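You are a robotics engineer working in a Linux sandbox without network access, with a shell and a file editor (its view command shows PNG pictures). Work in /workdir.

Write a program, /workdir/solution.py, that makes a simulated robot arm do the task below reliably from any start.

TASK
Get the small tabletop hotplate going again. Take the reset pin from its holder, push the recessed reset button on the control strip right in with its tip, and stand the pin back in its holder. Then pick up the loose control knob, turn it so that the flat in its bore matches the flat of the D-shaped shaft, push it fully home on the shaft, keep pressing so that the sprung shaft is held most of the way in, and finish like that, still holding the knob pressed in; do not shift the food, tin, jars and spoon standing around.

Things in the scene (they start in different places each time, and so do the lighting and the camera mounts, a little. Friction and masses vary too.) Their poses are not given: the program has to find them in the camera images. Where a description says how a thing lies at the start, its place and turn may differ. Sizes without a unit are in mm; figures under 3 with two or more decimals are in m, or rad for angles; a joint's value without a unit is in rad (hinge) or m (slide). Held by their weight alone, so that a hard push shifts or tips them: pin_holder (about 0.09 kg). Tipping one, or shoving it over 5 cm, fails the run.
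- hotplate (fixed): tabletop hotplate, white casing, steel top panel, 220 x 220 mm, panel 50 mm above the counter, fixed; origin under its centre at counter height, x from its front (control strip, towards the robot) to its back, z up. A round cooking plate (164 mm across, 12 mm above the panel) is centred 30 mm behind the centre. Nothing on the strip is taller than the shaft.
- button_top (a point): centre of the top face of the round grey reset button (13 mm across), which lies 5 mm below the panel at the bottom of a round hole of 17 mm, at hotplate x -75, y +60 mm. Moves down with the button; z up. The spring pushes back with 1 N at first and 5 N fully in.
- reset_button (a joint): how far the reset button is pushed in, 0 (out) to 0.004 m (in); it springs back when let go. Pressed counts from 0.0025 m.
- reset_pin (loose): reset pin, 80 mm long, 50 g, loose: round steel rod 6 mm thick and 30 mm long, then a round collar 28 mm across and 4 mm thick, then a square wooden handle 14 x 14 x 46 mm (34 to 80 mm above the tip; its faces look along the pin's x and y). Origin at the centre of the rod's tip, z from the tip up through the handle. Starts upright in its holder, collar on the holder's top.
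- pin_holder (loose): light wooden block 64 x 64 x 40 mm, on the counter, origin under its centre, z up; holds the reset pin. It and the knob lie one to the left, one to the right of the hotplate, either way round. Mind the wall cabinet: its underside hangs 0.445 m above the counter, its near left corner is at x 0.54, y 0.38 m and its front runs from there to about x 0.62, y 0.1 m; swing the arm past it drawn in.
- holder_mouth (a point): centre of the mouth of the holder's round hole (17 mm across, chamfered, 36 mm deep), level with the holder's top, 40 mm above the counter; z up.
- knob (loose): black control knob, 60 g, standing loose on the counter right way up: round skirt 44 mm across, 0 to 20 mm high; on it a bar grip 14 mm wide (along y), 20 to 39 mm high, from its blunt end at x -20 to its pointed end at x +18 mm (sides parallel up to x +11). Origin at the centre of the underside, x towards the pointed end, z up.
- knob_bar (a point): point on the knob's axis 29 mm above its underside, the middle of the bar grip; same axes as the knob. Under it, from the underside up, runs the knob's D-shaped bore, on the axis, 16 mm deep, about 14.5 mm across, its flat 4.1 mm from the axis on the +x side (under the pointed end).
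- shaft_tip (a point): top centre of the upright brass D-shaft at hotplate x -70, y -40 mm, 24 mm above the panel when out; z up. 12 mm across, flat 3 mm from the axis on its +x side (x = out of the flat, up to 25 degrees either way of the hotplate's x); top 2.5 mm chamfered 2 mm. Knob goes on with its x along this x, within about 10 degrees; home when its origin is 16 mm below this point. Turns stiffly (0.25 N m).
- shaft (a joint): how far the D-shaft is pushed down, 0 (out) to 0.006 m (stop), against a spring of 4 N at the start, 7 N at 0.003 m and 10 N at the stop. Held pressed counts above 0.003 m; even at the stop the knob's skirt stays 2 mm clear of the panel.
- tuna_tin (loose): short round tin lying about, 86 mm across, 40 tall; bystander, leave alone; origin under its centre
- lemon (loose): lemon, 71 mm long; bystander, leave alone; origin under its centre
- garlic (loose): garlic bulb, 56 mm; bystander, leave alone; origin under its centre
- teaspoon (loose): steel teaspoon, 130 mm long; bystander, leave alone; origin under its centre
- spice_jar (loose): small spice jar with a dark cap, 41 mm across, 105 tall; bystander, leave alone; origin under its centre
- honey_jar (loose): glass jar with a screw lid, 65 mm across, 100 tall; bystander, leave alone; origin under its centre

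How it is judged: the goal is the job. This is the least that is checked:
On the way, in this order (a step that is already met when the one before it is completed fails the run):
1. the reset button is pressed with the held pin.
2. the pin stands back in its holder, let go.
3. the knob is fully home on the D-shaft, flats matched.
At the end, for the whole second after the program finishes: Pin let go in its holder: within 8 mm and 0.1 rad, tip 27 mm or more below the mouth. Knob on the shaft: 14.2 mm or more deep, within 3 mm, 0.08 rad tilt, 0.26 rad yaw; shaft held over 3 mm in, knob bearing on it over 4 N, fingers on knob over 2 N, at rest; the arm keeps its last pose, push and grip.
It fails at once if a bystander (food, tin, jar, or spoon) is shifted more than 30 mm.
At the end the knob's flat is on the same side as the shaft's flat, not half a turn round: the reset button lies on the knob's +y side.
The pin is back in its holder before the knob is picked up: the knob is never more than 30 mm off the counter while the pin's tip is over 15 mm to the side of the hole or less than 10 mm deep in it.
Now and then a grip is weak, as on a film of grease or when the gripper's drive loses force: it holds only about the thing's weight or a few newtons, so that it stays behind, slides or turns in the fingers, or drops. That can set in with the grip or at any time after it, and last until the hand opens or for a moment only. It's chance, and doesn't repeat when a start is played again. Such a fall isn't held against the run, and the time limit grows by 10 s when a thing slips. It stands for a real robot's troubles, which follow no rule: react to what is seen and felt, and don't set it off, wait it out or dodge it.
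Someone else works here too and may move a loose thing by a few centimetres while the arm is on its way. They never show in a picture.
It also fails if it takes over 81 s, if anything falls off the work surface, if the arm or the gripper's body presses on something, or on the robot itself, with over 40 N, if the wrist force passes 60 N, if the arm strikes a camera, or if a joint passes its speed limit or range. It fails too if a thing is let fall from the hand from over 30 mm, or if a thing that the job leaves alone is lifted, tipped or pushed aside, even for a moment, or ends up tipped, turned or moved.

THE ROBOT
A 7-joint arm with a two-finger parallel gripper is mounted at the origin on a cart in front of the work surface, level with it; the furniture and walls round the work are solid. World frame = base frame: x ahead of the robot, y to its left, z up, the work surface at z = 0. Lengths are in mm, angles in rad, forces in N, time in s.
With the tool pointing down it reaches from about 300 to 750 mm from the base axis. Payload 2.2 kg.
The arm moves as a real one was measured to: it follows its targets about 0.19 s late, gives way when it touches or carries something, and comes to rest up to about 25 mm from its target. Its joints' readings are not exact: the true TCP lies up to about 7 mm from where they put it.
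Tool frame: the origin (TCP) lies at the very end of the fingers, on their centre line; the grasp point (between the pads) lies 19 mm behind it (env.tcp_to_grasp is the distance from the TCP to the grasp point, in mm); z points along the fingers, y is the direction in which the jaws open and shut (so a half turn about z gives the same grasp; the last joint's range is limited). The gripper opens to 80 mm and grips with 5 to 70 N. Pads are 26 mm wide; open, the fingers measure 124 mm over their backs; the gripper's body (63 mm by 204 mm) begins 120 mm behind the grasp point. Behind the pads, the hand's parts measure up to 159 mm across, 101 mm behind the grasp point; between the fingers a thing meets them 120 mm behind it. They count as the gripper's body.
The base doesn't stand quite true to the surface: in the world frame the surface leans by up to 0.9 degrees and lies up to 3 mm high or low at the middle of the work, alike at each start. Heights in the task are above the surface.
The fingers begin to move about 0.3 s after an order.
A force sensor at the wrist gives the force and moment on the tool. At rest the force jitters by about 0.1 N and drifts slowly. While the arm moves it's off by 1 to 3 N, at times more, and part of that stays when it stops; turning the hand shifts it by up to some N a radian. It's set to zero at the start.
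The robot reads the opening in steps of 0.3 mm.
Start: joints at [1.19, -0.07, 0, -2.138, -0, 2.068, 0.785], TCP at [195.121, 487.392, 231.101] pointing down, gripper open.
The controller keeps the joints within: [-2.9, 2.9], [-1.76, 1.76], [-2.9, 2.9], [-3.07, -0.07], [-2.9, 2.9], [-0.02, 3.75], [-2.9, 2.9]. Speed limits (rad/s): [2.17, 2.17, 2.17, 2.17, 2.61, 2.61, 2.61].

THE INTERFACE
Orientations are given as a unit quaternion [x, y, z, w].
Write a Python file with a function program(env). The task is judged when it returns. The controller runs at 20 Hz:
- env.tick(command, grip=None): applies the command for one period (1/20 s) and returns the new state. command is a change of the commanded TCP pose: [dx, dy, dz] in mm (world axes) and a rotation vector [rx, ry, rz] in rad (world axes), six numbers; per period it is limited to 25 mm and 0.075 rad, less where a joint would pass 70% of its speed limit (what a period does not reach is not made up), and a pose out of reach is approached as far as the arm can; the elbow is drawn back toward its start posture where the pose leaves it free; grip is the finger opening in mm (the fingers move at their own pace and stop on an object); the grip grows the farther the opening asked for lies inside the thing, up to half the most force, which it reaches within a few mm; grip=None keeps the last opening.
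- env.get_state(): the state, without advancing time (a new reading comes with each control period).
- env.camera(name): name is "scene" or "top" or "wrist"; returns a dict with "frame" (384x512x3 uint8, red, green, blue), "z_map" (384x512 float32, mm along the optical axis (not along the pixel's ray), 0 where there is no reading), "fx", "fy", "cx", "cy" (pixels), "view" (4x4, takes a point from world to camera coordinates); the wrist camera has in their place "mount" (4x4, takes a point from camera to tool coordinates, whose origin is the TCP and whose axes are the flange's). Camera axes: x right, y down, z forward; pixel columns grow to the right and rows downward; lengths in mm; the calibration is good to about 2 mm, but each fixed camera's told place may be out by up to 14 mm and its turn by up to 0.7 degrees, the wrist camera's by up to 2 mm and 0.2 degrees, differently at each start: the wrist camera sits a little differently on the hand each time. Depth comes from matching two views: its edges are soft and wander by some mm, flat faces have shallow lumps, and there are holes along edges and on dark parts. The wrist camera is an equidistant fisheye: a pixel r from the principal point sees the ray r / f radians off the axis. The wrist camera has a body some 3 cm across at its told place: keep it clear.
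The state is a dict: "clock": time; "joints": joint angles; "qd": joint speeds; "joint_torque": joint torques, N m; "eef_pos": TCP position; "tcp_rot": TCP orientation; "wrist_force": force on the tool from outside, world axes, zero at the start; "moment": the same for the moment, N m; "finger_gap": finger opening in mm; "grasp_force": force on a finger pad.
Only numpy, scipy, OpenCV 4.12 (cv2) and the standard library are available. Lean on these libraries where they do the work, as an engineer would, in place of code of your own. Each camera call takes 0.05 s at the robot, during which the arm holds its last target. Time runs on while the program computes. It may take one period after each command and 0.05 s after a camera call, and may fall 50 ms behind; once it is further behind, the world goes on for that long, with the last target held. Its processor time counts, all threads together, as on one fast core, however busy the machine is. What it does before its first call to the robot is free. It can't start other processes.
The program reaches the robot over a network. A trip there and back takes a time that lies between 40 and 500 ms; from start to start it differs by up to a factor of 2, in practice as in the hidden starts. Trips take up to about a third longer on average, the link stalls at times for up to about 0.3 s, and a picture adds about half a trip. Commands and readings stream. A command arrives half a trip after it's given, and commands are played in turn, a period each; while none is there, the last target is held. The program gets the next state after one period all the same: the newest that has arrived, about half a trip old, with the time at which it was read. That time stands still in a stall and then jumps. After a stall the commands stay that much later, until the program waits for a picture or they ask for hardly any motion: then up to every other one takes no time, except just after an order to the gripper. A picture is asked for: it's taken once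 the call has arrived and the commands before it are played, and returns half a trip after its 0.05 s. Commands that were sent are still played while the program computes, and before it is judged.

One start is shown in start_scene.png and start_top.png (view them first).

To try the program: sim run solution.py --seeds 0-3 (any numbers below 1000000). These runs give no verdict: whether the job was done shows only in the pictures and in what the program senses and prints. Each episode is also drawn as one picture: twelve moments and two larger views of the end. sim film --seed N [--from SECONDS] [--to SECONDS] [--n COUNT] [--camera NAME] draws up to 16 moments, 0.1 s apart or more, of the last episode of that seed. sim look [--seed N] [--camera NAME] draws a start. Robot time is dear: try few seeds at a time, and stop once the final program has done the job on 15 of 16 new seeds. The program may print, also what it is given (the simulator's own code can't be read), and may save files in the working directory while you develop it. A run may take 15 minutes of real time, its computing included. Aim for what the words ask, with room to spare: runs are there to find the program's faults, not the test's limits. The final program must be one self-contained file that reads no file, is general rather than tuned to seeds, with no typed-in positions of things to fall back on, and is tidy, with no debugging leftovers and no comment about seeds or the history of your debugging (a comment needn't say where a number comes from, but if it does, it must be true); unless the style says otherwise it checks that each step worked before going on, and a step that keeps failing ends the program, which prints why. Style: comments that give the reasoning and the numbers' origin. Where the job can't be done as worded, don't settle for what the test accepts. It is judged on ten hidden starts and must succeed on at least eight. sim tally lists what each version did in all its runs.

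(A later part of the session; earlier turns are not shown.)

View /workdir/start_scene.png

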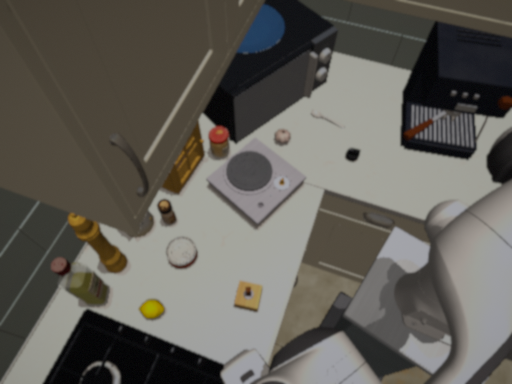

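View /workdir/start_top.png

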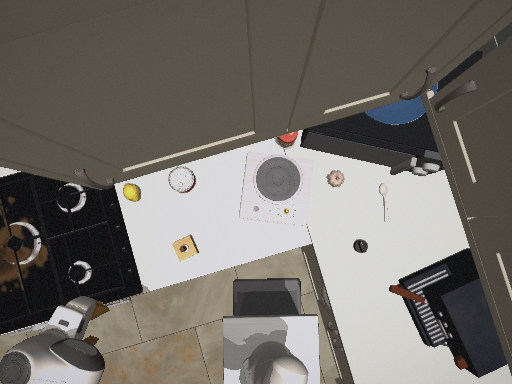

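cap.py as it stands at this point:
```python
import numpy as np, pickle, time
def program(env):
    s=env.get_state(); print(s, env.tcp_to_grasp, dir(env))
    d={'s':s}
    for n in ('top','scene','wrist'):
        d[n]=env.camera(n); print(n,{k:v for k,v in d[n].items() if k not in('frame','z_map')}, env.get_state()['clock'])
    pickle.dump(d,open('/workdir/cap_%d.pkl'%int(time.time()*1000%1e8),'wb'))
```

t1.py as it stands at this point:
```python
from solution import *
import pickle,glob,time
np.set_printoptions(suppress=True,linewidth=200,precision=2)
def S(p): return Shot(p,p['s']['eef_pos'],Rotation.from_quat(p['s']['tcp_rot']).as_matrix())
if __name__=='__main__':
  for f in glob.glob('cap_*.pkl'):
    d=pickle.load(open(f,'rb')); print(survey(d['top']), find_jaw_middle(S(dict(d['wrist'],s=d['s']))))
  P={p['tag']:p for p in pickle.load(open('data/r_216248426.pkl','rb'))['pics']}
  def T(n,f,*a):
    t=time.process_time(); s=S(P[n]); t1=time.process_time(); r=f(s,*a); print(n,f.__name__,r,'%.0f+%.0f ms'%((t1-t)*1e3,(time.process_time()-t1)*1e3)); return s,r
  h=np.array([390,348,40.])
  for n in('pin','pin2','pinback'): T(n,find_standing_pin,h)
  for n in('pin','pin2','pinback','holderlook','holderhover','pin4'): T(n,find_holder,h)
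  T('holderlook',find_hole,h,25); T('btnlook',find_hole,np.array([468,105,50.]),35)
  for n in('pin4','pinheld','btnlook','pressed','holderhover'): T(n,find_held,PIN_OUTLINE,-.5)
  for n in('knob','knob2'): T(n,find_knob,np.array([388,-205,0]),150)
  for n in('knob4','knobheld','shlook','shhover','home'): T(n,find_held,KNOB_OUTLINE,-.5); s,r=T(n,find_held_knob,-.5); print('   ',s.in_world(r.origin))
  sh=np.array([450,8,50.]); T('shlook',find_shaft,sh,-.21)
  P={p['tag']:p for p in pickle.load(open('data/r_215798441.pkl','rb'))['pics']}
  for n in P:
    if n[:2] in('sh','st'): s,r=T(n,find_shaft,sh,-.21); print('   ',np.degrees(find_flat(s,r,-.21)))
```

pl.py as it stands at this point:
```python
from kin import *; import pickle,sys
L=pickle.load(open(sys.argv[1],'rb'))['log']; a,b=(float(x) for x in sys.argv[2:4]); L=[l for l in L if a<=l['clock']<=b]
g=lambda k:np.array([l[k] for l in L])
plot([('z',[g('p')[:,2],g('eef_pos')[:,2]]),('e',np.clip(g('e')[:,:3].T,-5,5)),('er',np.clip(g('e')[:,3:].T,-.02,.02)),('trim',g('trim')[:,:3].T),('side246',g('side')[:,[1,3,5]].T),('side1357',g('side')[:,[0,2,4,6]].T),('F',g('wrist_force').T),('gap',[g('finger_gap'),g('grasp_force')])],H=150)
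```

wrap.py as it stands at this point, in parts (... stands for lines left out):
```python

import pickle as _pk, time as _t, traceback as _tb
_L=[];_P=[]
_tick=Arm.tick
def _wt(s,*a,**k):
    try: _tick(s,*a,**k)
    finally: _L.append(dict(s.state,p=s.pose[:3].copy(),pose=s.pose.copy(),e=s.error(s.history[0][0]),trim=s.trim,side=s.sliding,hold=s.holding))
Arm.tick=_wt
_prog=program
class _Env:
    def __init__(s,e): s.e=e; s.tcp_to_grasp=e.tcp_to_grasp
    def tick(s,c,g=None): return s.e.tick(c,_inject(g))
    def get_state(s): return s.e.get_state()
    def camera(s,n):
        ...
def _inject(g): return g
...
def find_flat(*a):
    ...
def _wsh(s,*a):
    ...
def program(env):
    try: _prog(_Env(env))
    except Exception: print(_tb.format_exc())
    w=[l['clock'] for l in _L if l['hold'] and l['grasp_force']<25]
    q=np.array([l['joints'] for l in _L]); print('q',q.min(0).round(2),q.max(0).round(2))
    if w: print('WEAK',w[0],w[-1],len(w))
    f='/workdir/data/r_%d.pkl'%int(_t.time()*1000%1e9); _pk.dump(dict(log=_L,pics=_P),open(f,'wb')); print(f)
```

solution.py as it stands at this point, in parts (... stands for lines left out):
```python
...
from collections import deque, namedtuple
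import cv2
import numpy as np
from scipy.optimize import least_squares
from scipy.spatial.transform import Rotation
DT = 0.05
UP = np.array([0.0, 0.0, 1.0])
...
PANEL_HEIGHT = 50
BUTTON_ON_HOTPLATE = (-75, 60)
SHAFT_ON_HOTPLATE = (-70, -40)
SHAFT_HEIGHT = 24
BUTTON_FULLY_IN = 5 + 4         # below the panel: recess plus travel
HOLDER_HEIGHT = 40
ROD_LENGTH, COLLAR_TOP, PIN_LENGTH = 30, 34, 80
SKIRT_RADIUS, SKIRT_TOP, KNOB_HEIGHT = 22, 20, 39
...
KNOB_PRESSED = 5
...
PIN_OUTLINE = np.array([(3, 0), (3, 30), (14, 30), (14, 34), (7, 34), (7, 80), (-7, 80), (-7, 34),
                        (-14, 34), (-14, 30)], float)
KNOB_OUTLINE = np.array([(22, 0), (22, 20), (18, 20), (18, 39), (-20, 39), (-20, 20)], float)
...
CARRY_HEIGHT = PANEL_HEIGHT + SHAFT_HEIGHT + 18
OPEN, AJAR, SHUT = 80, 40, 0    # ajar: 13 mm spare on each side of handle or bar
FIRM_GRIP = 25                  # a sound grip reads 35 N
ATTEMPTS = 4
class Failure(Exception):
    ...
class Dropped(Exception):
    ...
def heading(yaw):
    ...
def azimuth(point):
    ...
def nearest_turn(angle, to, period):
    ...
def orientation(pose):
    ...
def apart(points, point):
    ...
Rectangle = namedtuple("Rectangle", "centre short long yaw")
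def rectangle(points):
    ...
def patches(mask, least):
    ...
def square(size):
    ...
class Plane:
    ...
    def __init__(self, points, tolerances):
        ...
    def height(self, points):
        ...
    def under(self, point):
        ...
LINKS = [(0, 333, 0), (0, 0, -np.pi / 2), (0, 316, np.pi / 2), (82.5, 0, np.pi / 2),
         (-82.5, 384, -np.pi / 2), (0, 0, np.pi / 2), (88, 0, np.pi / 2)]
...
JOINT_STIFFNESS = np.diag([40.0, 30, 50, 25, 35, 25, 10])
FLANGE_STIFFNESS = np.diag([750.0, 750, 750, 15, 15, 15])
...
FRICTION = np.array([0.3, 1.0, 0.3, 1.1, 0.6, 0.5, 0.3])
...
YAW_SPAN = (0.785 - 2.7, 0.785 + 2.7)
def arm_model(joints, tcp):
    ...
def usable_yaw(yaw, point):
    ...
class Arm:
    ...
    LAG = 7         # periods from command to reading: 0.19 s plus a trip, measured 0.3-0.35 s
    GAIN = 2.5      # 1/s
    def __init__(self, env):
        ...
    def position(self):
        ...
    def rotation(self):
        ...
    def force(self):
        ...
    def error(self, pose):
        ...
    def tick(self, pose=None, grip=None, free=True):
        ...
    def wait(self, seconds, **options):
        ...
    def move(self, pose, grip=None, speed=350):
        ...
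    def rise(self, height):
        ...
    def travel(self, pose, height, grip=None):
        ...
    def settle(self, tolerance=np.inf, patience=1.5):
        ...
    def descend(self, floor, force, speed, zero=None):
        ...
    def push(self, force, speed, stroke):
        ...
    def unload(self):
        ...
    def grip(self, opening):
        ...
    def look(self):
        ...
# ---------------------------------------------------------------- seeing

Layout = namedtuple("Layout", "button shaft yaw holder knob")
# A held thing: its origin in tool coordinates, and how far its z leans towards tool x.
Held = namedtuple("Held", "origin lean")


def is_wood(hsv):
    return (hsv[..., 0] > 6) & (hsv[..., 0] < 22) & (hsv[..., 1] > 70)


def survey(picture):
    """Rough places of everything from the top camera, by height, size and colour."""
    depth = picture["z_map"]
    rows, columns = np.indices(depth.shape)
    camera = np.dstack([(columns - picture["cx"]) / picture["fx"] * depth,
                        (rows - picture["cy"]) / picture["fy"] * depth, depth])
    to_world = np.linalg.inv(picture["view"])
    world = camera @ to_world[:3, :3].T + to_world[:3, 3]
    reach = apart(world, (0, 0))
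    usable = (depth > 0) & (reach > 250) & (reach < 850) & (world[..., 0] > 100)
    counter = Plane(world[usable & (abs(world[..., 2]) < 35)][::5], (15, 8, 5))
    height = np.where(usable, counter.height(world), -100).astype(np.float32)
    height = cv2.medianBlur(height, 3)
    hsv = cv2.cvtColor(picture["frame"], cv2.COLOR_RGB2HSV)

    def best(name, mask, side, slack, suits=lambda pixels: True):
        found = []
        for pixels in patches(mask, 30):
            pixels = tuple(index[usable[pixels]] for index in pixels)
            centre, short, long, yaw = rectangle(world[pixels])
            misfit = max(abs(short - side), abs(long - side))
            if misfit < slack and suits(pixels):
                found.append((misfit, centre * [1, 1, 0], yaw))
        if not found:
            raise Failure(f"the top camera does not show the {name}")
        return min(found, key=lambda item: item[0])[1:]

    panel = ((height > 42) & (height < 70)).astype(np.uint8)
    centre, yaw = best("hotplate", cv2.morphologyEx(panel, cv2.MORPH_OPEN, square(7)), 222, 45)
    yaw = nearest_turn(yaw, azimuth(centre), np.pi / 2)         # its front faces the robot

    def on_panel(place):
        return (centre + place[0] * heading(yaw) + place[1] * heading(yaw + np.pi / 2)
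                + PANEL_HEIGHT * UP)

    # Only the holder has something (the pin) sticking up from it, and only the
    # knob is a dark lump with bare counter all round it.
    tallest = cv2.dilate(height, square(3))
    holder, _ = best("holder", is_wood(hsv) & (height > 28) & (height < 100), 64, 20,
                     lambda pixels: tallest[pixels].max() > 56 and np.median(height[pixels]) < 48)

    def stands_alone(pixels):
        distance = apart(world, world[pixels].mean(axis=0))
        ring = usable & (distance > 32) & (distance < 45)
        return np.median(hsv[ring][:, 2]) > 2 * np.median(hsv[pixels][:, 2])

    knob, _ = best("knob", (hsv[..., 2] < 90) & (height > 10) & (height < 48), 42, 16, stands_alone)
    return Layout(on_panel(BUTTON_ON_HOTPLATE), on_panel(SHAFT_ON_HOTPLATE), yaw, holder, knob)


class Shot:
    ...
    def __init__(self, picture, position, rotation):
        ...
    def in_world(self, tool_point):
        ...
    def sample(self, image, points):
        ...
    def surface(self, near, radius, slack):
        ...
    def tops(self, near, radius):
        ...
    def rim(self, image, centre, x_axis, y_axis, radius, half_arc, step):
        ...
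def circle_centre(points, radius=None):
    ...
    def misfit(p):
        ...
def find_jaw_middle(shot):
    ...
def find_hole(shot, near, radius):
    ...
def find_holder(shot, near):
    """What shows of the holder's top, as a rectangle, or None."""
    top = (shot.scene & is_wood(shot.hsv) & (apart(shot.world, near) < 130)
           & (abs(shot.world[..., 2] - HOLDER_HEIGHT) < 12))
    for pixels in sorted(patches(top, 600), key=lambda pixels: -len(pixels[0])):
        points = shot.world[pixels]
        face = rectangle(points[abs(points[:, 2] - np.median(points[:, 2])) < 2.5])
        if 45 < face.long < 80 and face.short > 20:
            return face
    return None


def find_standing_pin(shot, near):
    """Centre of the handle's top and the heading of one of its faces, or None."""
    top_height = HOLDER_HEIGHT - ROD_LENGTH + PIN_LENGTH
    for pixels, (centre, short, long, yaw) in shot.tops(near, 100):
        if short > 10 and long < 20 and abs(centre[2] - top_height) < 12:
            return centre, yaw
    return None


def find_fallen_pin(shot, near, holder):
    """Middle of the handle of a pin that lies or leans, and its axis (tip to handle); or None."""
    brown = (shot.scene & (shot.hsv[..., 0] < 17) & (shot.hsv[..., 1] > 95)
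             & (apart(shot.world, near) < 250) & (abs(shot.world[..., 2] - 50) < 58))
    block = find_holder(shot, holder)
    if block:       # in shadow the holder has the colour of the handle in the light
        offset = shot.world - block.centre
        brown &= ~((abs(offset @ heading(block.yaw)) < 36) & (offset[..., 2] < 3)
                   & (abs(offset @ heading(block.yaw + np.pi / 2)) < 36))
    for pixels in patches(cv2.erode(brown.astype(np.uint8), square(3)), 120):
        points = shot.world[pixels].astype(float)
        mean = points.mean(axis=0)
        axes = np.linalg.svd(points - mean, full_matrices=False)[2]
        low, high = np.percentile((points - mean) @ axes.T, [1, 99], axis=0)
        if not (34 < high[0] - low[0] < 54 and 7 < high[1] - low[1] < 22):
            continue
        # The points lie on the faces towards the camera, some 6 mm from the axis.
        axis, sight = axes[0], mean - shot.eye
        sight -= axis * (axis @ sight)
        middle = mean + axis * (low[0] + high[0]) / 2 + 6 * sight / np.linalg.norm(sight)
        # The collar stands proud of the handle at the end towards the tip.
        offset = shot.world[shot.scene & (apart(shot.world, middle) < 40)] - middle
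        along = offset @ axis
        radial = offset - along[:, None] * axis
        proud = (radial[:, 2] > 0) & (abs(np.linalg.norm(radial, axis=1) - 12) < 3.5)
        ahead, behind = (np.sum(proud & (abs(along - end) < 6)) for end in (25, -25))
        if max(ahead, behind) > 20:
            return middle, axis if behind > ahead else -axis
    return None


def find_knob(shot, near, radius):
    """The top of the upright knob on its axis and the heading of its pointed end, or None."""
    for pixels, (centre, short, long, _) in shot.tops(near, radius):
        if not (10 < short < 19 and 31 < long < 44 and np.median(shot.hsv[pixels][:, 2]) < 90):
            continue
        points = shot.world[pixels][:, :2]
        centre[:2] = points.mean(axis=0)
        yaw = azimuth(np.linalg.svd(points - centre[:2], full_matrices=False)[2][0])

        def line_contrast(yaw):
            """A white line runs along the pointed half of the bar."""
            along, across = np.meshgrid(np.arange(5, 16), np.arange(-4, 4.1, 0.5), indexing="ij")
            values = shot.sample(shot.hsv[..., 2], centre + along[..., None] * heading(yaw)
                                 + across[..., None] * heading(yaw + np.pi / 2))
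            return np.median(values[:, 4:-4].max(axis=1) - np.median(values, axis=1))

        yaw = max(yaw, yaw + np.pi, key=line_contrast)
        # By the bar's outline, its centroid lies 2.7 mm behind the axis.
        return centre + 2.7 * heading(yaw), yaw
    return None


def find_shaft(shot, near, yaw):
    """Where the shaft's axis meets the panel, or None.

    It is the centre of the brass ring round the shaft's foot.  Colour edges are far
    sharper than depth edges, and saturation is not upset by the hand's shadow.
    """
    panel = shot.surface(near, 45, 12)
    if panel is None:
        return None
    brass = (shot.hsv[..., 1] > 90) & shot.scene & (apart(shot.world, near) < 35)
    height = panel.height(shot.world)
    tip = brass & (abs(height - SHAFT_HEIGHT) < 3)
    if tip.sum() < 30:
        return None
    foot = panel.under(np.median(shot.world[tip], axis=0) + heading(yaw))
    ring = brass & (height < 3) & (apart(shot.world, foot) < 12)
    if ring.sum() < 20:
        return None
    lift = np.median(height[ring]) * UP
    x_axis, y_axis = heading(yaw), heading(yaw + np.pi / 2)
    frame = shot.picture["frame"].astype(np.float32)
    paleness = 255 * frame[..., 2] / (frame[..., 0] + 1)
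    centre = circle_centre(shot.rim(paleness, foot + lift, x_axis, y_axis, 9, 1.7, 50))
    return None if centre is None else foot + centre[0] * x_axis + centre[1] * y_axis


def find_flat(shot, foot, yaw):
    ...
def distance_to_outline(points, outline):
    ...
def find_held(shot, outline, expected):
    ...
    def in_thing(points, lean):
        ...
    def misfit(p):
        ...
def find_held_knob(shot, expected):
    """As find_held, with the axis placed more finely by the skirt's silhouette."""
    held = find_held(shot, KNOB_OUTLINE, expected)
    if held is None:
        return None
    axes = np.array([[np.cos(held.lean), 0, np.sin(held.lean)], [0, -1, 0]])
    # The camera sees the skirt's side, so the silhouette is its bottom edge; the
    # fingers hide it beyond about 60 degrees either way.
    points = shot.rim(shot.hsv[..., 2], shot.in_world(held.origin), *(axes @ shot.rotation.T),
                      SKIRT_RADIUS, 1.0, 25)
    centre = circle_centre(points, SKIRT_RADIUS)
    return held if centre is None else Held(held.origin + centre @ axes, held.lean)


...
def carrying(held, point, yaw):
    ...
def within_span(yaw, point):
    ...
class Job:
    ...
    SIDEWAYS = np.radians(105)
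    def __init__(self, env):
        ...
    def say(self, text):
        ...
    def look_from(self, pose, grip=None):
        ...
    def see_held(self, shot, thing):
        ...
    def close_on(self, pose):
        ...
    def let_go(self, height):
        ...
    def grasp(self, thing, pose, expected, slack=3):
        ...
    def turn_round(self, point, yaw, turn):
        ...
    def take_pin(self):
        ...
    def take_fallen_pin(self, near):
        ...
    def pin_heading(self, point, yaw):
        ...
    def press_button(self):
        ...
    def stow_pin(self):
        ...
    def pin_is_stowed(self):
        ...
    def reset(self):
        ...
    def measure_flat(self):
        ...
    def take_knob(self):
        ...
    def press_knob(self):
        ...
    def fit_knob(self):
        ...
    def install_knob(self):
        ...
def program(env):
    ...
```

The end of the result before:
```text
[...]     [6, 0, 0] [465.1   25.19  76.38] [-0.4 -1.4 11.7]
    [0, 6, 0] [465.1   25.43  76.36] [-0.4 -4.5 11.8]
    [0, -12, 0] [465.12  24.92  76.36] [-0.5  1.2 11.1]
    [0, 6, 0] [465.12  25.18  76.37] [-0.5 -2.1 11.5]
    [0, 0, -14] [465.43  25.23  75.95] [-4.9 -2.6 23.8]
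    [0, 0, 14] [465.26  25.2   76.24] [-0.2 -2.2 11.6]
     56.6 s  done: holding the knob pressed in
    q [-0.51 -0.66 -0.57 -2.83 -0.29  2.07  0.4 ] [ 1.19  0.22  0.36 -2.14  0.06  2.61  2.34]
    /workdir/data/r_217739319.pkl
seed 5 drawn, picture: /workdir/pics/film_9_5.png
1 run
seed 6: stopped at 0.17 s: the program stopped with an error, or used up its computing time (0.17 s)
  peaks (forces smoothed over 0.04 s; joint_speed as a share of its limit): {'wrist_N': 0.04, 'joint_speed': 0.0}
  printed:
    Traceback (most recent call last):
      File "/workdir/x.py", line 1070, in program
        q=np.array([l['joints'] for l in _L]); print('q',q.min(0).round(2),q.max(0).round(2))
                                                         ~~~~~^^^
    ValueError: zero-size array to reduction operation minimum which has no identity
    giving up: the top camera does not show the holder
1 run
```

```bash
cd /workdir; rm cap_*.pkl; mkdir -p caps; cat > cap.py <<'E'
import numpy as np, pickle, time
def program(env):
    d={'top':env.camera('top')}
    f='/workdir/caps/%d.pkl'%int(time.time()*1000%1e8); pickle.dump(d,open(f,'wb')); print(f)
E
sim run cap.py --seeds 6-29 | grep -E "^seed|caps" > caps/index.txt; cat > t2.py <<'E'
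from t1 import *
import re
ims=[]
for sd,f in re.findall(r'seed (\d+):.*\n\s*(\S+pkl)',open('caps/index.txt').read()):
    c=pickle.load(open(f,'rb'))['top']
    try: l=survey(c); print(sd,l.button[:2].round(),l.shaft[:2].round(),round(l.yaw,2),l.holder[:2].round(),l.knob[:2].round())
    except Failure as e: print(sd,e)
    i=c['frame'][110:310,100:420,::-1].copy(); cv2.putText(i,sd,(5,20),0,.7,(0,0,255),2); ims.append(i)
cv2.imwrite('m.png',np.vstack([np.hstack(ims[i:i+6]) for i in range(0,24,6)]))
E
python3 t2.py
```

View /workdir/m.png

```text
6 the top camera does not show the holder
7 [475. 165.] [470.  65.] -0.11 [402. 344.] [ 453. -337.]
8 the top camera does not show the holder
9 [467.  64.] [481. -35.] 0.09 [ 405. -305.] [477. 331.]
10 [476.  90.] [465.  -9.] -0.16 [432. 218.] [ 439. -187.]
11 [499.  83.] [485. -16.] -0.19 [ 390. -214.] [397. 252.]
12 [474. 162.] [465.  63.] -0.14 [413. 326.] [ 409. -191.]
13 [482. 115.] [477.  15.] -0.1 [453. 360.] [ 418. -232.]
14 [440.  96.] [460.  -3.] 0.15 [ 384. -221.] [427. 267.]
15 the top camera does not show the knob
16 [477.  79.] [476. -21.] -0.06 [365. 299.] [ 391. -291.]
17 [442.  55.] [451. -44.] 0.04 [ 438. -264.] [431. 352.]
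18 [458. 158.] [447.  58.] -0.16 [ 361. -336.] [435. 277.]
19 [507. 184.] [495.  85.] -0.17 [ 454. -282.] [403. 307.]
20 [483.  74.] [507. -23.] 0.19 [ 375. -254.] [400. 301.]
21 [521.  74.] [508. -25.] -0.17 [ 475. -315.] [490. 344.]
22 the top camera does not show the holder
23 [476.  46.] [465. -53.] -0.16 [384. 289.] [ 415. -229.]
24 the top camera does not show the holder
25 [443. -12.] [ 445. -112.] -0.03 [374. 211.] [ 433. -307.]
26 [426.  62.] [420. -38.] -0.11 [395. 338.] [ 478. -284.]
27 [526. 101.] [525.   1.] -0.06 [456. 332.] [ 395. -313.]
28 [490. 104.] [477.   4.] -0.18 [326. 306.] [ 431. -245.]
29 [497.  70.] [496. -30.] -0.07 [394. 238.] [ 383. -301.]
```

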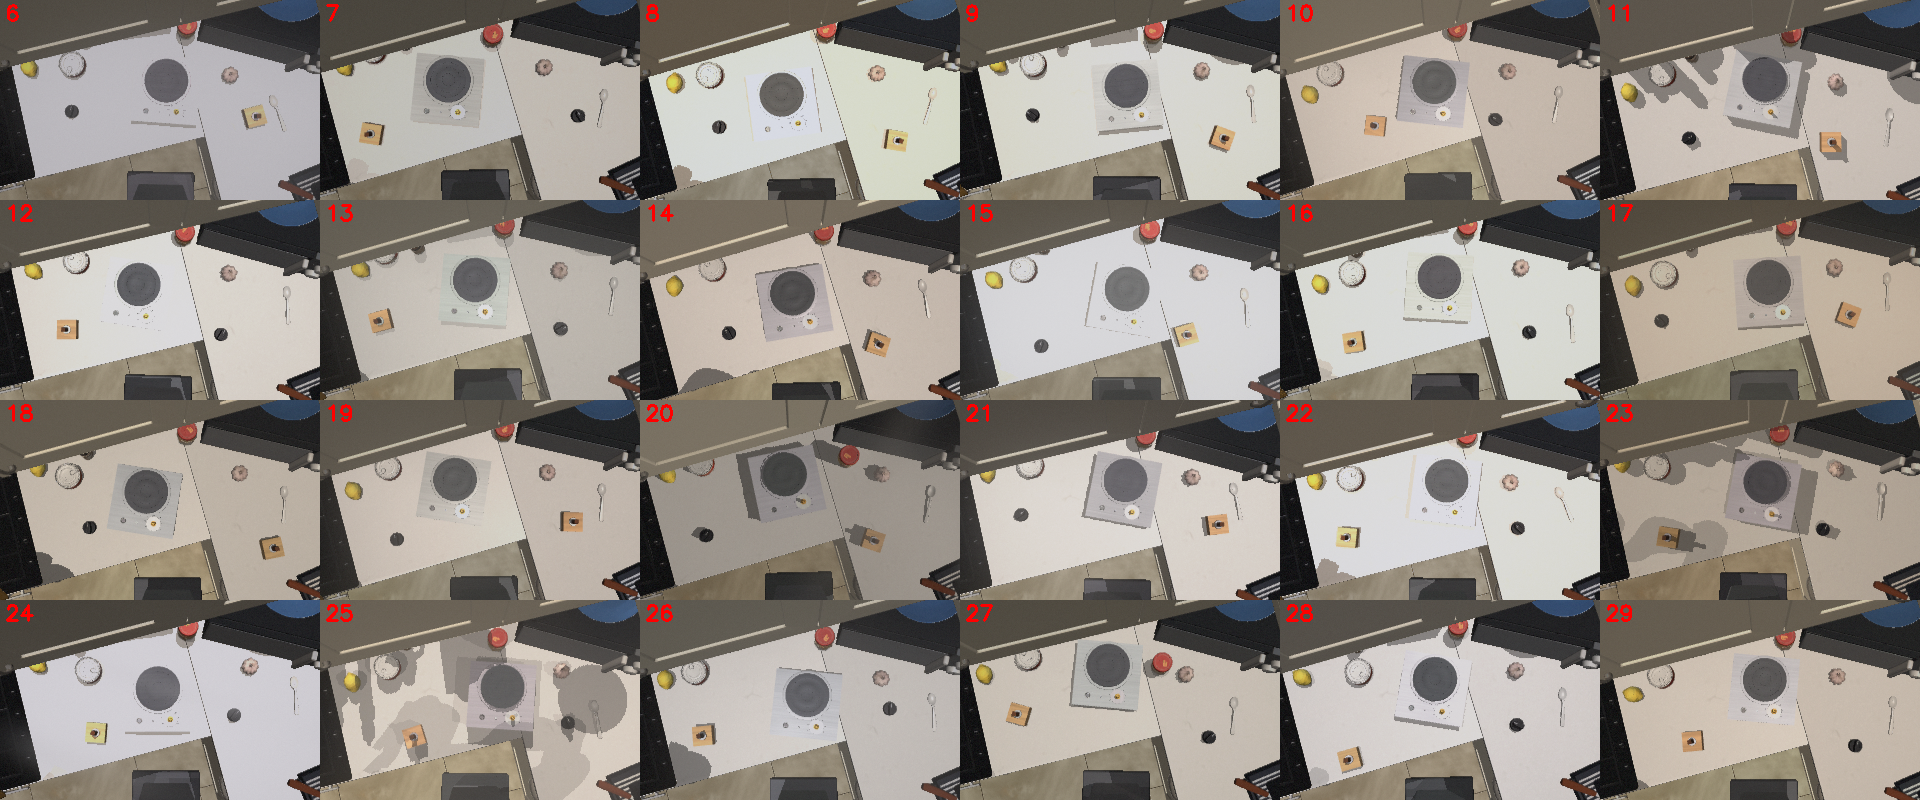

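```bash
cd /workdir; cat > ed.py <<'E'
class Ed:
    def __init__(s): s.s=open('/workdir/solution.py').read()
    def rep(s,a,b):
        assert s.s.count(a)==1,(s.s.count(a),a); s.s=s.s.replace(a,b)
    def between(s,a,b,new):
        i=s.s.index(a); j=s.s.index(b,i); s.s=s.s[:i]+new+s.s[j:]
    def save(s): open('/workdir/solution.py','w').write(s.s)
E
python3 - <<'E'
from ed import Ed
e=Ed()
e.between('def is_wood','def survey','''def is_wood(hsv):
    """Orange to yellow: strong light clips the red channel."""
    return (hsv[..., 0] > 5) & (hsv[..., 0] < 36) & (hsv[..., 1] > 55)


''')
e.between('    # Only the holder has something','    return Layout','''    # The holder is told from the lemon by the pin that sticks up from it.
    tallest = cv2.dilate(height, square(5))
    holder, _ = best("holder", is_wood(hsv) & (height > 28) & (height < 100), 64, 20,
                     lambda pixels: tallest[pixels].max() > np.median(height[pixels]) + 18)

    def dark_on_counter(pixels):
        """Glare can turn the black knob grey, so compare it with its surroundings."""
        distance = apart(world, world[pixels].mean(axis=0))
        ring = usable & (distance > 32) & (distance < 45)
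        return (np.median(hsv[pixels][:, 2]) < 0.65 * np.percentile(hsv[ring][:, 2], 70)
                and np.median(hsv[ring][:, 2]) > 50 and np.median(height[pixels]) < 32)

    knob, _ = best("knob", height > 10, 45, 12, dark_on_counter)
''')
e.between('    for pixels in sorted(patches(top, 600)','def find_standing_pin','''    faces = []
    for pixels in patches(top, 600):
        points = shot.world[pixels]
        level = abs(points[:, 2] - np.median(points[:, 2])) < 2.5
        if level.mean() > 0.6:      # unlike the lemon
            faces.append(rectangle(points[level]))
    faces = [face for face in faces if 45 < face.long < 80 and face.short > 20]
    return min(faces, key=lambda face: apart(face.centre, near), default=None)


''')
e.between('    brown = (shot.scene','    block =','''    z = cv2.medianBlur(np.ascontiguousarray(shot.world[..., 2]), 3)
    raised = z > cv2.erode(np.where(shot.scene, z, 1e3).astype(np.float32), square(31)) + 4
    brown = (shot.scene & raised & (shot.hsv[..., 0] < 19) & (shot.hsv[..., 1] > 70)
             & (apart(shot.world, near) < 250) & (abs(z - 50) < 55))
''')
e.rep('''        if not (10 < short < 19 and 31 < long < 44 and np.median(shot.hsv[pixels][:, 2]) < 90):
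            continue
''','''        if not (10 < short < 19 and 31 < long < 44):
            continue
        around = shot.world[shot.scene & (apart(shot.world, centre) < SKIRT_RADIUS)]
        if np.mean(abs(centre[2] - around[:, 2] - (KNOB_HEIGHT - SKIRT_TOP)) < 3) < 0.25:
            continue        # no skirt round this bar
''')
e.rep("(shot.hsv[..., 1] > 90) & shot.scene","(shot.hsv[..., 1] > 65) & shot.scene")
e.rep("    return held if centre is None else Held(","    if centre is None or np.linalg.norm(centre) > 2.5:      # glare; depth alone is good to 1 mm\n        return held\n    return Held(")
e.save()
w=open('wrap.py').read()
w=w.replace("q=np.array([l['joints'] for l in _L]);","q=np.array([l['joints'] for l in _L] or [[0]]);")
open('wrap.py','w').write(w)
E
python3 t2.py
(cat solution.py wrap.py; echo "TRIG='pin in hand';DELAY=1.0"; cat inj.py) > x.py; sim run x.py --seeds 6,24
```

```text
6 [470.  46.] [472. -54.] -0.03 [ 463. -316.] [460. 302.]
7 [475. 165.] [470.  65.] -0.11 [402. 344.] [ 453. -336.]
8 [430. 110.] [445.  11.] 0.1 [ 380. -313.] [442. 273.]
9 [467.  64.] [481. -35.] 0.09 [ 405. -305.] [478. 335.]
10 [476.  90.] [465.  -9.] -0.16 [432. 218.] [ 441. -189.]
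11 [499.  83.] [485. -16.] -0.19 [ 390. -214.] [397. 255.]
12 [474. 162.] [465.  63.] -0.14 [413. 326.] [ 408. -192.]
13 [482. 115.] [477.  15.] -0.1 [453. 360.] [ 419. -234.]
14 the top camera does not show the knob
15 [460.  83.] [446. -16.] -0.19 [ 403. -190.] [368. 289.]
16 [477.  79.] [476. -21.] -0.06 [365. 299.] [ 393. -292.]
17 [442.  55.] [451. -44.] 0.04 [ 438. -264.] [431. 354.]
18 [458. 158.] [447.  58.] -0.16 [ 361. -336.] [435. 277.]
19 [507. 184.] [495.  85.] -0.17 [ 454. -282.] [405. 309.]
20 [483.  74.] [507. -23.] 0.19 [ 375. -254.] [400. 301.]
21 [521.  74.] [508. -25.] -0.17 [ 475. -316.] [492. 346.]
22 [499.  63.] [493. -37.] -0.12 [405. 323.] [ 442. -254.]
23 [476.  46.] [465. -53.] -0.16 [384. 289.] [ 415. -229.]
24 [426. 110.] [431.  10.] 0.0 [388. 252.] [ 448. -207.]
25 [443. -12.] [ 445. -112.] -0.03 [374. 211.] [ 432. -307.]
26 [426.  62.] [420. -38.] -0.11 [395. 338.] [ 477. -284.]
27 [526. 101.] [525.   1.] -0.06 [456. 332.] [ 397. -315.]
28 [490. 104.] [477.   4.] -0.18 [325. 306.] [ 433. -246.]
29 [497.  70.] [496. -30.] -0.07 [394. 238.] [ 383. -302.]
seed 6: stopped at 91.01 s: out of time (91.01 s)
  peaks (forces smoothed over 0.04 s; joint_speed as a share of its limit): {'wrist_N': 2.91, 'joint_speed': 0.7}
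  printed:
          held 4 True [ 0.8  0.6 45.6] -0.036 1.4
     12.2 s  no sound grip on the pin
          held 6 True [ 1.1  0.6 36.1] -0.009 35.0
     18.5 s  pin in hand
     20.3 s  the pin has slipped out
     25.1 s  turning the fallen pin round
     42.7 s  no sound grip on the pin
     54.2 s  no sound grip on the pin
     65.8 s  no sound grip on the pin
     77.2 s  no sound grip on the pin
     88.4 s  no sound grip on the pin
seed 24: stopped at 81.00 s: out of time (81.0 s)
  peaks (forces smoothed over 0.04 s; joint_speed as a share of its limit): {'wrist_N': 27.72, 'joint_speed': 0.72}
  printed:
          held 4 True [ 1.5 -1.6 36.6] -0.033 35.0
      8.2 s  pin in hand
     10.0 s  the pin has slipped out
     12.1 s  turning the fallen pin round
     28.6 s  no sound grip on the pin
     39.6 s  no sound grip on the pin
     51.0 s  no sound grip on the pin
     56.7 s  turning the fallen pin round
     73.0 s  no sound grip on the pin
seed 6 drawn, picture: /workdir/pics/film_36_6.png
seed 24 drawn, picture: /workdir/pics/film_36_24.png
2 run
```

View /workdir/pics/film_36_6.png

View /workdir/pics/film_36_24.png

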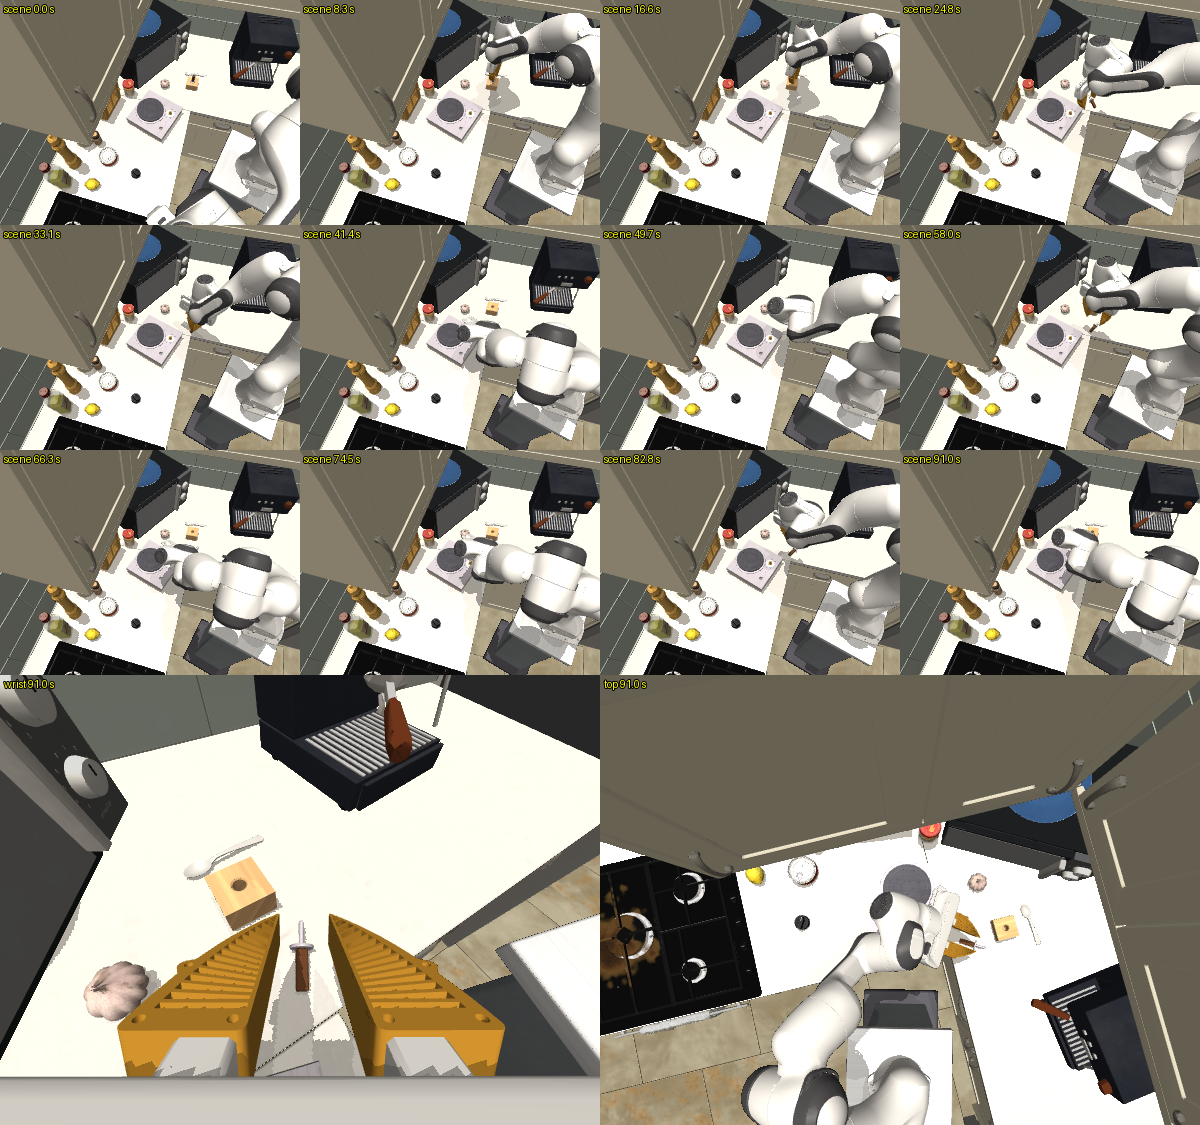

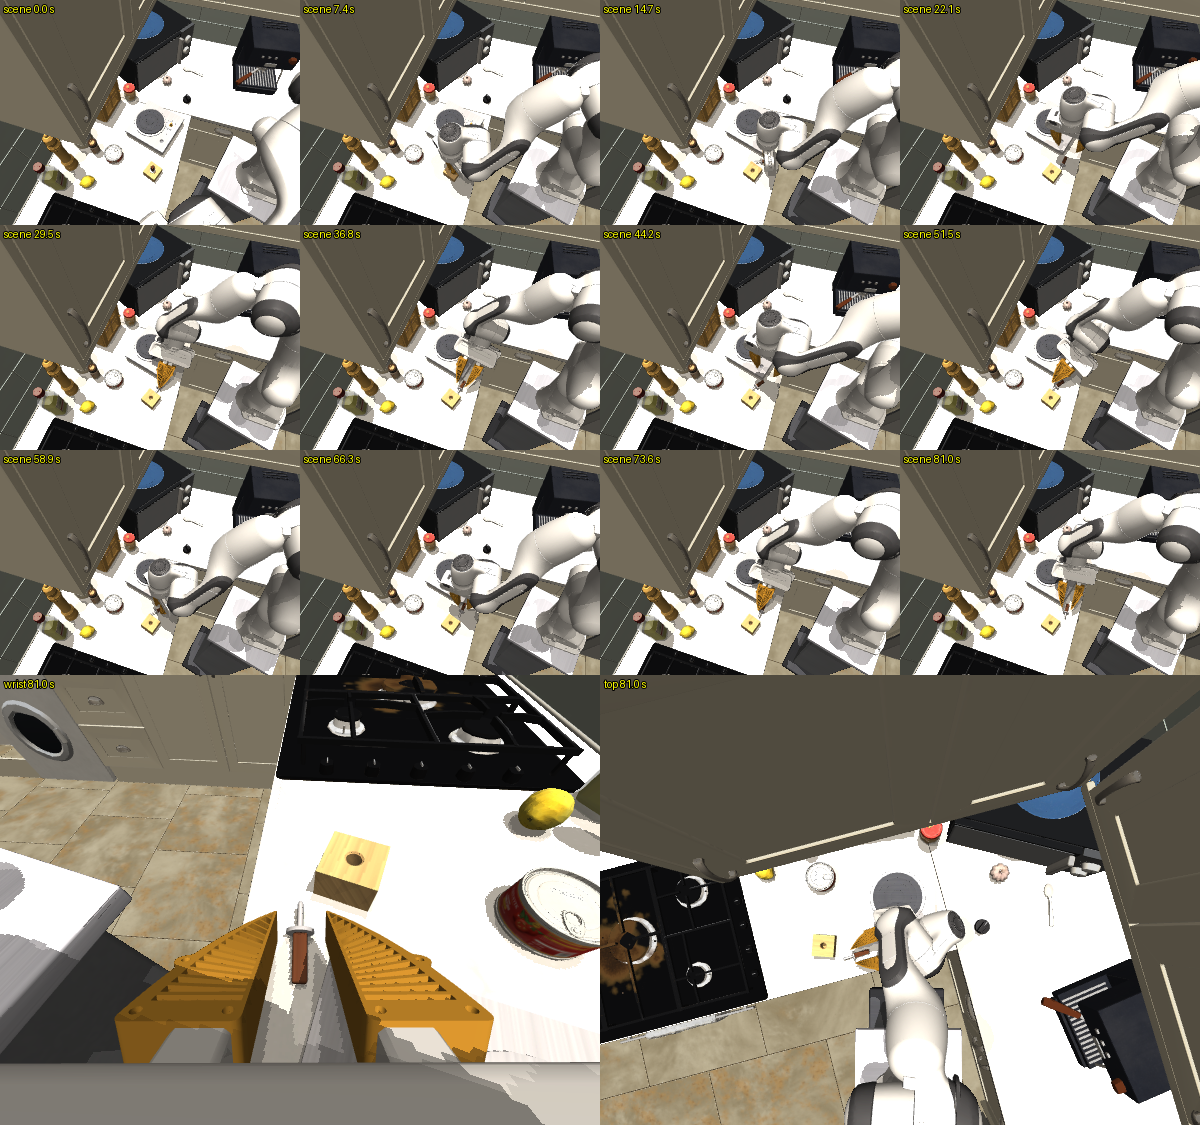

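```bash
cd /workdir; sed -i 's/^def _wt(s,\*a,\*\*k):/STOP=79\ndef _wt(s,*a,**k):\n    if s.state["clock"]>STOP: raise Failure("dev stop")/' wrap.py
(cat solution.py wrap.py; echo "TRIG='pin in hand';DELAY=1.0;STOP=30"; cat inj.py) > x.py; sim run x.py --seeds 24 | tee o.txt; f=$(grep -o 'data/r_.*pkl' o.txt); python3 pl.py $f 8 31
python3 -c "
from t1 import *
L=pickle.load(open('$f','rb'))['log']
for l in L:
  if l['clock']>22 and int(l['clock']*20)%4==0: print(round(l['clock'],1),l['pose'],l['eef_pos'],l['joints'],l['finger_gap'],round(l['grasp_force']),l['wrist_force'])
"
```

View /workdir/m.png

```text
seed 24: ran (31.42 s)
  peaks (forces smoothed over 0.04 s; joint_speed as a share of its limit): {'wrist_N': 52.85, 'joint_speed': 0.72}
  printed:
          held 4 True [ 1.4 -1.6 45.6] -0.03 4.9
      9.1 s  no sound grip on the pin
          held 6 True [ 1.5 -1.6 35.5] -0.028 35.0
     16.3 s  pin in hand
     18.1 s  the pin has slipped out
     25.1 s  no sound grip on the pin
    giving up: dev stop
    q [ 0.35 -0.73 -1.74 -2.99 -0.13  2.07 -1.26] [ 1.52  0.09  0.01 -2.14  0.48  3.01  0.99]
    WEAK 7.275 18.0083 44
    /workdir/data/r_218353590.pkl
seed 24 drawn, picture: /workdir/pics/film_37_24.png
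1 run
22.0 [391.73 148.16  73.74   1.41  -0.79] [389.03 141.06  89.25] [ 1.1  -0.52 -1.08 -2.99  0.18  3.01 -0.44] 39.96 0 [-0.64 -0.17  0.32]
22.2 [391.73 148.16  61.24   1.41  -0.79] [386.93 141.97  82.94] [ 1.21 -0.6  -1.31 -2.95  0.18  2.95 -0.67] 39.96 0 [-0.31 -0.63 -0.54]
22.4 [391.73 148.16  48.74   1.41  -0.79] [387.73 145.75  82.88] [ 1.27 -0.65 -1.4  -2.91  0.18  2.89 -0.77] 39.96 0 [ 0.07 -0.27 -0.43]
22.6 [391.73 148.16  48.74   1.41  -0.79] [388.14 146.5   73.39] [ 1.33 -0.65 -1.47 -2.9   0.2   2.9  -0.82] 39.96 0 [-0.06 -0.3  -0.35]
22.8 [391.73 148.16  48.74   1.41  -0.79] [386.57 148.45  61.88] [ 1.39 -0.65 -1.54 -2.89  0.23  2.93 -0.87] 39.96 0 [-0.33 -0.52 -1.33]
23.0 [391.73 148.16  48.74   1.41  -0.79] [386.7  150.23  59.08] [ 1.42 -0.64 -1.55 -2.89  0.25  2.93 -0.89] 39.96 0 [-0.19 -0.19 -0.13]
23.0 [391.73 148.16  48.74   1.41  -0.79] [386.84 150.03  59.01] [ 1.42 -0.64 -1.55 -2.89  0.25  2.93 -0.89] 39.96 0 [-0.03 -0.18 -0.15]
23.2 [391.73 148.16  48.74   1.41  -0.79] [387.26 148.43  56.99] [ 1.43 -0.65 -1.57 -2.88  0.26  2.93 -0.93] 39.96 0 [-0.2  -0.14  0.22]
23.4 [391.73 148.16  48.74   1.41  -0.79] [388.36 147.22  52.87] [ 1.45 -0.67 -1.63 -2.86  0.26  2.91 -1.01] 39.96 1 [-1.6  -1.82  1.51]
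23.6 [391.73 148.16  48.74   1.41  -0.79] [388.57 147.21  51.7 ] [ 1.47 -0.7  -1.67 -2.84  0.26  2.88 -1.07] 39.96 3 [-3.85 -3.88  5.14]
23.8 [391.73 148.16  48.74   1.41  -0.79] [388.72 147.06  51.13] [ 1.47 -0.72 -1.7  -2.83  0.27  2.85 -1.12] 39.96 4 [-5.79 -5.63  7.54]
24.0 [391.73 148.16  48.74   1.41  -0.79] [388.74 146.9   50.89] [ 1.48 -0.72 -1.71 -2.82  0.28  2.84 -1.15] 39.96 5 [-6.89 -6.79  8.81]
24.0 [391.73 148.16  48.74   1.41  -0.79] [388.77 146.88  50.85] [ 1.48 -0.72 -1.71 -2.82  0.28  2.84 -1.15] 39.96 5 [-7.   -6.89  9.05]
24.2 [391.73 148.16  48.74   1.41  -0.79] [389.01 147.05  50.6 ] [ 1.48 -0.73 -1.71 -2.82  0.3   2.83 -1.17] 39.96 6 [-8.78 -8.38 10.26]
24.4 [391.73 148.16  48.74   1.41  -0.79] [389.11 147.27  50.22] [ 1.48 -0.72 -1.72 -2.82  0.32  2.83 -1.17] 39.96 7 [-8.97 -8.51 13.83]
24.4 [391.73 148.16  48.74   1.41  -0.79] [389.19 147.32  50.07] [ 1.48 -0.72 -1.72 -2.81  0.32  2.83 -1.17] 39.96 7 [-9.43 -8.61 14.72]
24.6 [391.73 148.16  44.24   1.41  -0.79] [389.47 147.66  49.85] [ 1.49 -0.71 -1.71 -2.81  0.34  2.83 -1.17] 39.96 8 [-10.51  -9.86  16.43]
25.0 [390.36 147.01  26.24   1.41  -0.79] [389.89 148.1   48.53] [ 1.5  -0.7  -1.71 -2.81  0.36  2.84 -1.2 ] 39.96 11 [-14.21 -12.65  21.54]
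25.2 [389.91 147.44  35.97   1.41  -0.79] [390.02 148.53  46.27] [ 1.51 -0.7  -1.72 -2.81  0.37  2.84 -1.23] 39.690000000000005 15 [-19.17 -17.43  33.53]
25.4 [389.86 148.18  47.95   1.41  -0.79] [390.33 148.79  44.8 ] [ 1.52 -0.72 -1.74 -2.81  0.38  2.84 -1.26] 39.690000000000005 19 [-22.87 -20.76  42.64]
25.6 [389.86 148.18  47.95   1.41  -0.79] [390.07 149.19  45.65] [ 1.52 -0.72 -1.74 -2.81  0.4   2.84 -1.26] 39.690000000000005 17 [-20.06 -18.92  32.42]
25.8 [389.86 148.18  47.95   1.41  -0.79] [388.76 148.58  47.52] [ 1.51 -0.69 -1.7  -2.82  0.41  2.84 -1.25] 39.96 9 [-10.48  -9.54  15.18]
26.0 [389.86 148.18  48.08   1.41  -0.79] [388.42 148.28  47.73] [ 1.51 -0.67 -1.69 -2.82  0.43  2.84 -1.25] 39.96 8 [-8.89 -7.   13.04]
26.2 [389.86 148.18  52.91   1.41  -0.79] [388.48 148.36  47.8 ] [ 1.51 -0.67 -1.69 -2.82  0.43  2.84 -1.25] 39.96 8 [-8.8  -7.38 13.02]
26.4 [389.86 148.18  69.91   1.41  -0.79] [388.53 148.47  47.95] [ 1.51 -0.67 -1.69 -2.82  0.44  2.84 -1.25] 39.96 8 [-8.53 -7.46 12.45]
26.6 [389.86 148.18  96.21   1.41  -0.79] [388.7  148.61  48.26] [ 1.51 -0.66 -1.68 -2.82  0.45  2.84 -1.25] 39.96 7 [-9.28 -7.49 10.7 ]
26.8 [389.83 147.91 105.22   1.41  -0.78] [389.04 149.87  56.6 ] [ 1.47 -0.64 -1.62 -2.82  0.47  2.83 -1.23] 39.96 0 [-1.14 -1.1  -2.29]
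27.0 [389.22 142.49 109.69   1.41  -0.66] [396.22 154.21  84.38] [ 1.36 -0.61 -1.47 -2.82  0.47  2.78 -1.18] 39.96 0 [-0.25  0.26  0.45]
27.2 [388.1  132.68 117.76   1.41  -0.45] [398.11 150.39  99.75] [ 1.27 -0.59 -1.37 -2.82  0.48  2.73 -1.16] 39.96 0 [-0.25 -1.1  -0.45]
27.4 [386.89 122.01 126.55   1.41  -0.22] [400.87 149.32 111.  ] [ 1.17 -0.55 -1.23 -2.83  0.47  2.73 -1.09] 44.82 0 [-0.66 -1.44 -0.55]
27.6 [385.98 113.96 133.18   1.41  -0.05] [401.08 146.45 122.09] [ 0.99 -0.48 -0.95 -2.83  0.35  2.7  -0.88] 63.18 0 [-0.34 -0.58  0.22]
28.0 [385.72 111.74 135.     1.41   0.  ] [389.43 128.88 126.65] [ 0.64 -0.39 -0.41 -2.79 -0.05  2.56 -0.36] 79.92 0 [-0.24 -0.09  0.33]
28.2 [385.72 111.74 135.     1.41   0.  ] [391.31 124.33 127.85] [ 0.57 -0.36 -0.3  -2.75 -0.13  2.51 -0.25] 79.92 0 [ 0.2   0.35 -0.18]
28.4 [385.72 111.74 135.     1.41   0.  ] [392.97 120.97 126.09] [ 0.55 -0.35 -0.28 -2.74 -0.13  2.51 -0.25] 79.92 0 [-0.37 -0.15 -0.35]
28.6 [385.72 111.74 135.     1.41   0.  ] [391.02 116.01 128.05] [ 0.52 -0.34 -0.25 -2.72 -0.13  2.47 -0.24] 79.92 0 [ 0.1  -0.07 -0.02]
28.8 [385.72 111.74 135.     1.41   0.  ] [390.42 112.83 131.69] [ 0.51 -0.33 -0.24 -2.7  -0.13  2.42 -0.24] 79.92 0 [ 0.22  0.08 -0.18]
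29.0 [385.72 111.74 135.     1.41   0.  ] [388.95 110.55 133.99] [ 0.5  -0.32 -0.23 -2.68 -0.13  2.38 -0.24] 79.92 0 [-0.1   0.06 -0.08]
29.4 [385.72 111.74 135.     1.41   0.  ] [387.11 110.15 136.2 ] [ 0.48 -0.31 -0.2  -2.65 -0.11  2.34 -0.25] 79.92 0 [ 0.02 -0.22 -0.17]
29.8 [385.76 112.   134.56   1.41  -0.01] [386.19 111.61 136.36] [ 0.46 -0.3  -0.18 -2.64 -0.08  2.33 -0.28] 79.92 0 [0.1  0.13 0.05]
30.0 [386.49 117.37 125.56   1.41  -0.12] [386.38 112.24 136.28] [ 0.46 -0.3  -0.18 -2.65 -0.07  2.33 -0.28] 79.92 0 [-0.06 -0.17  0.03]
```

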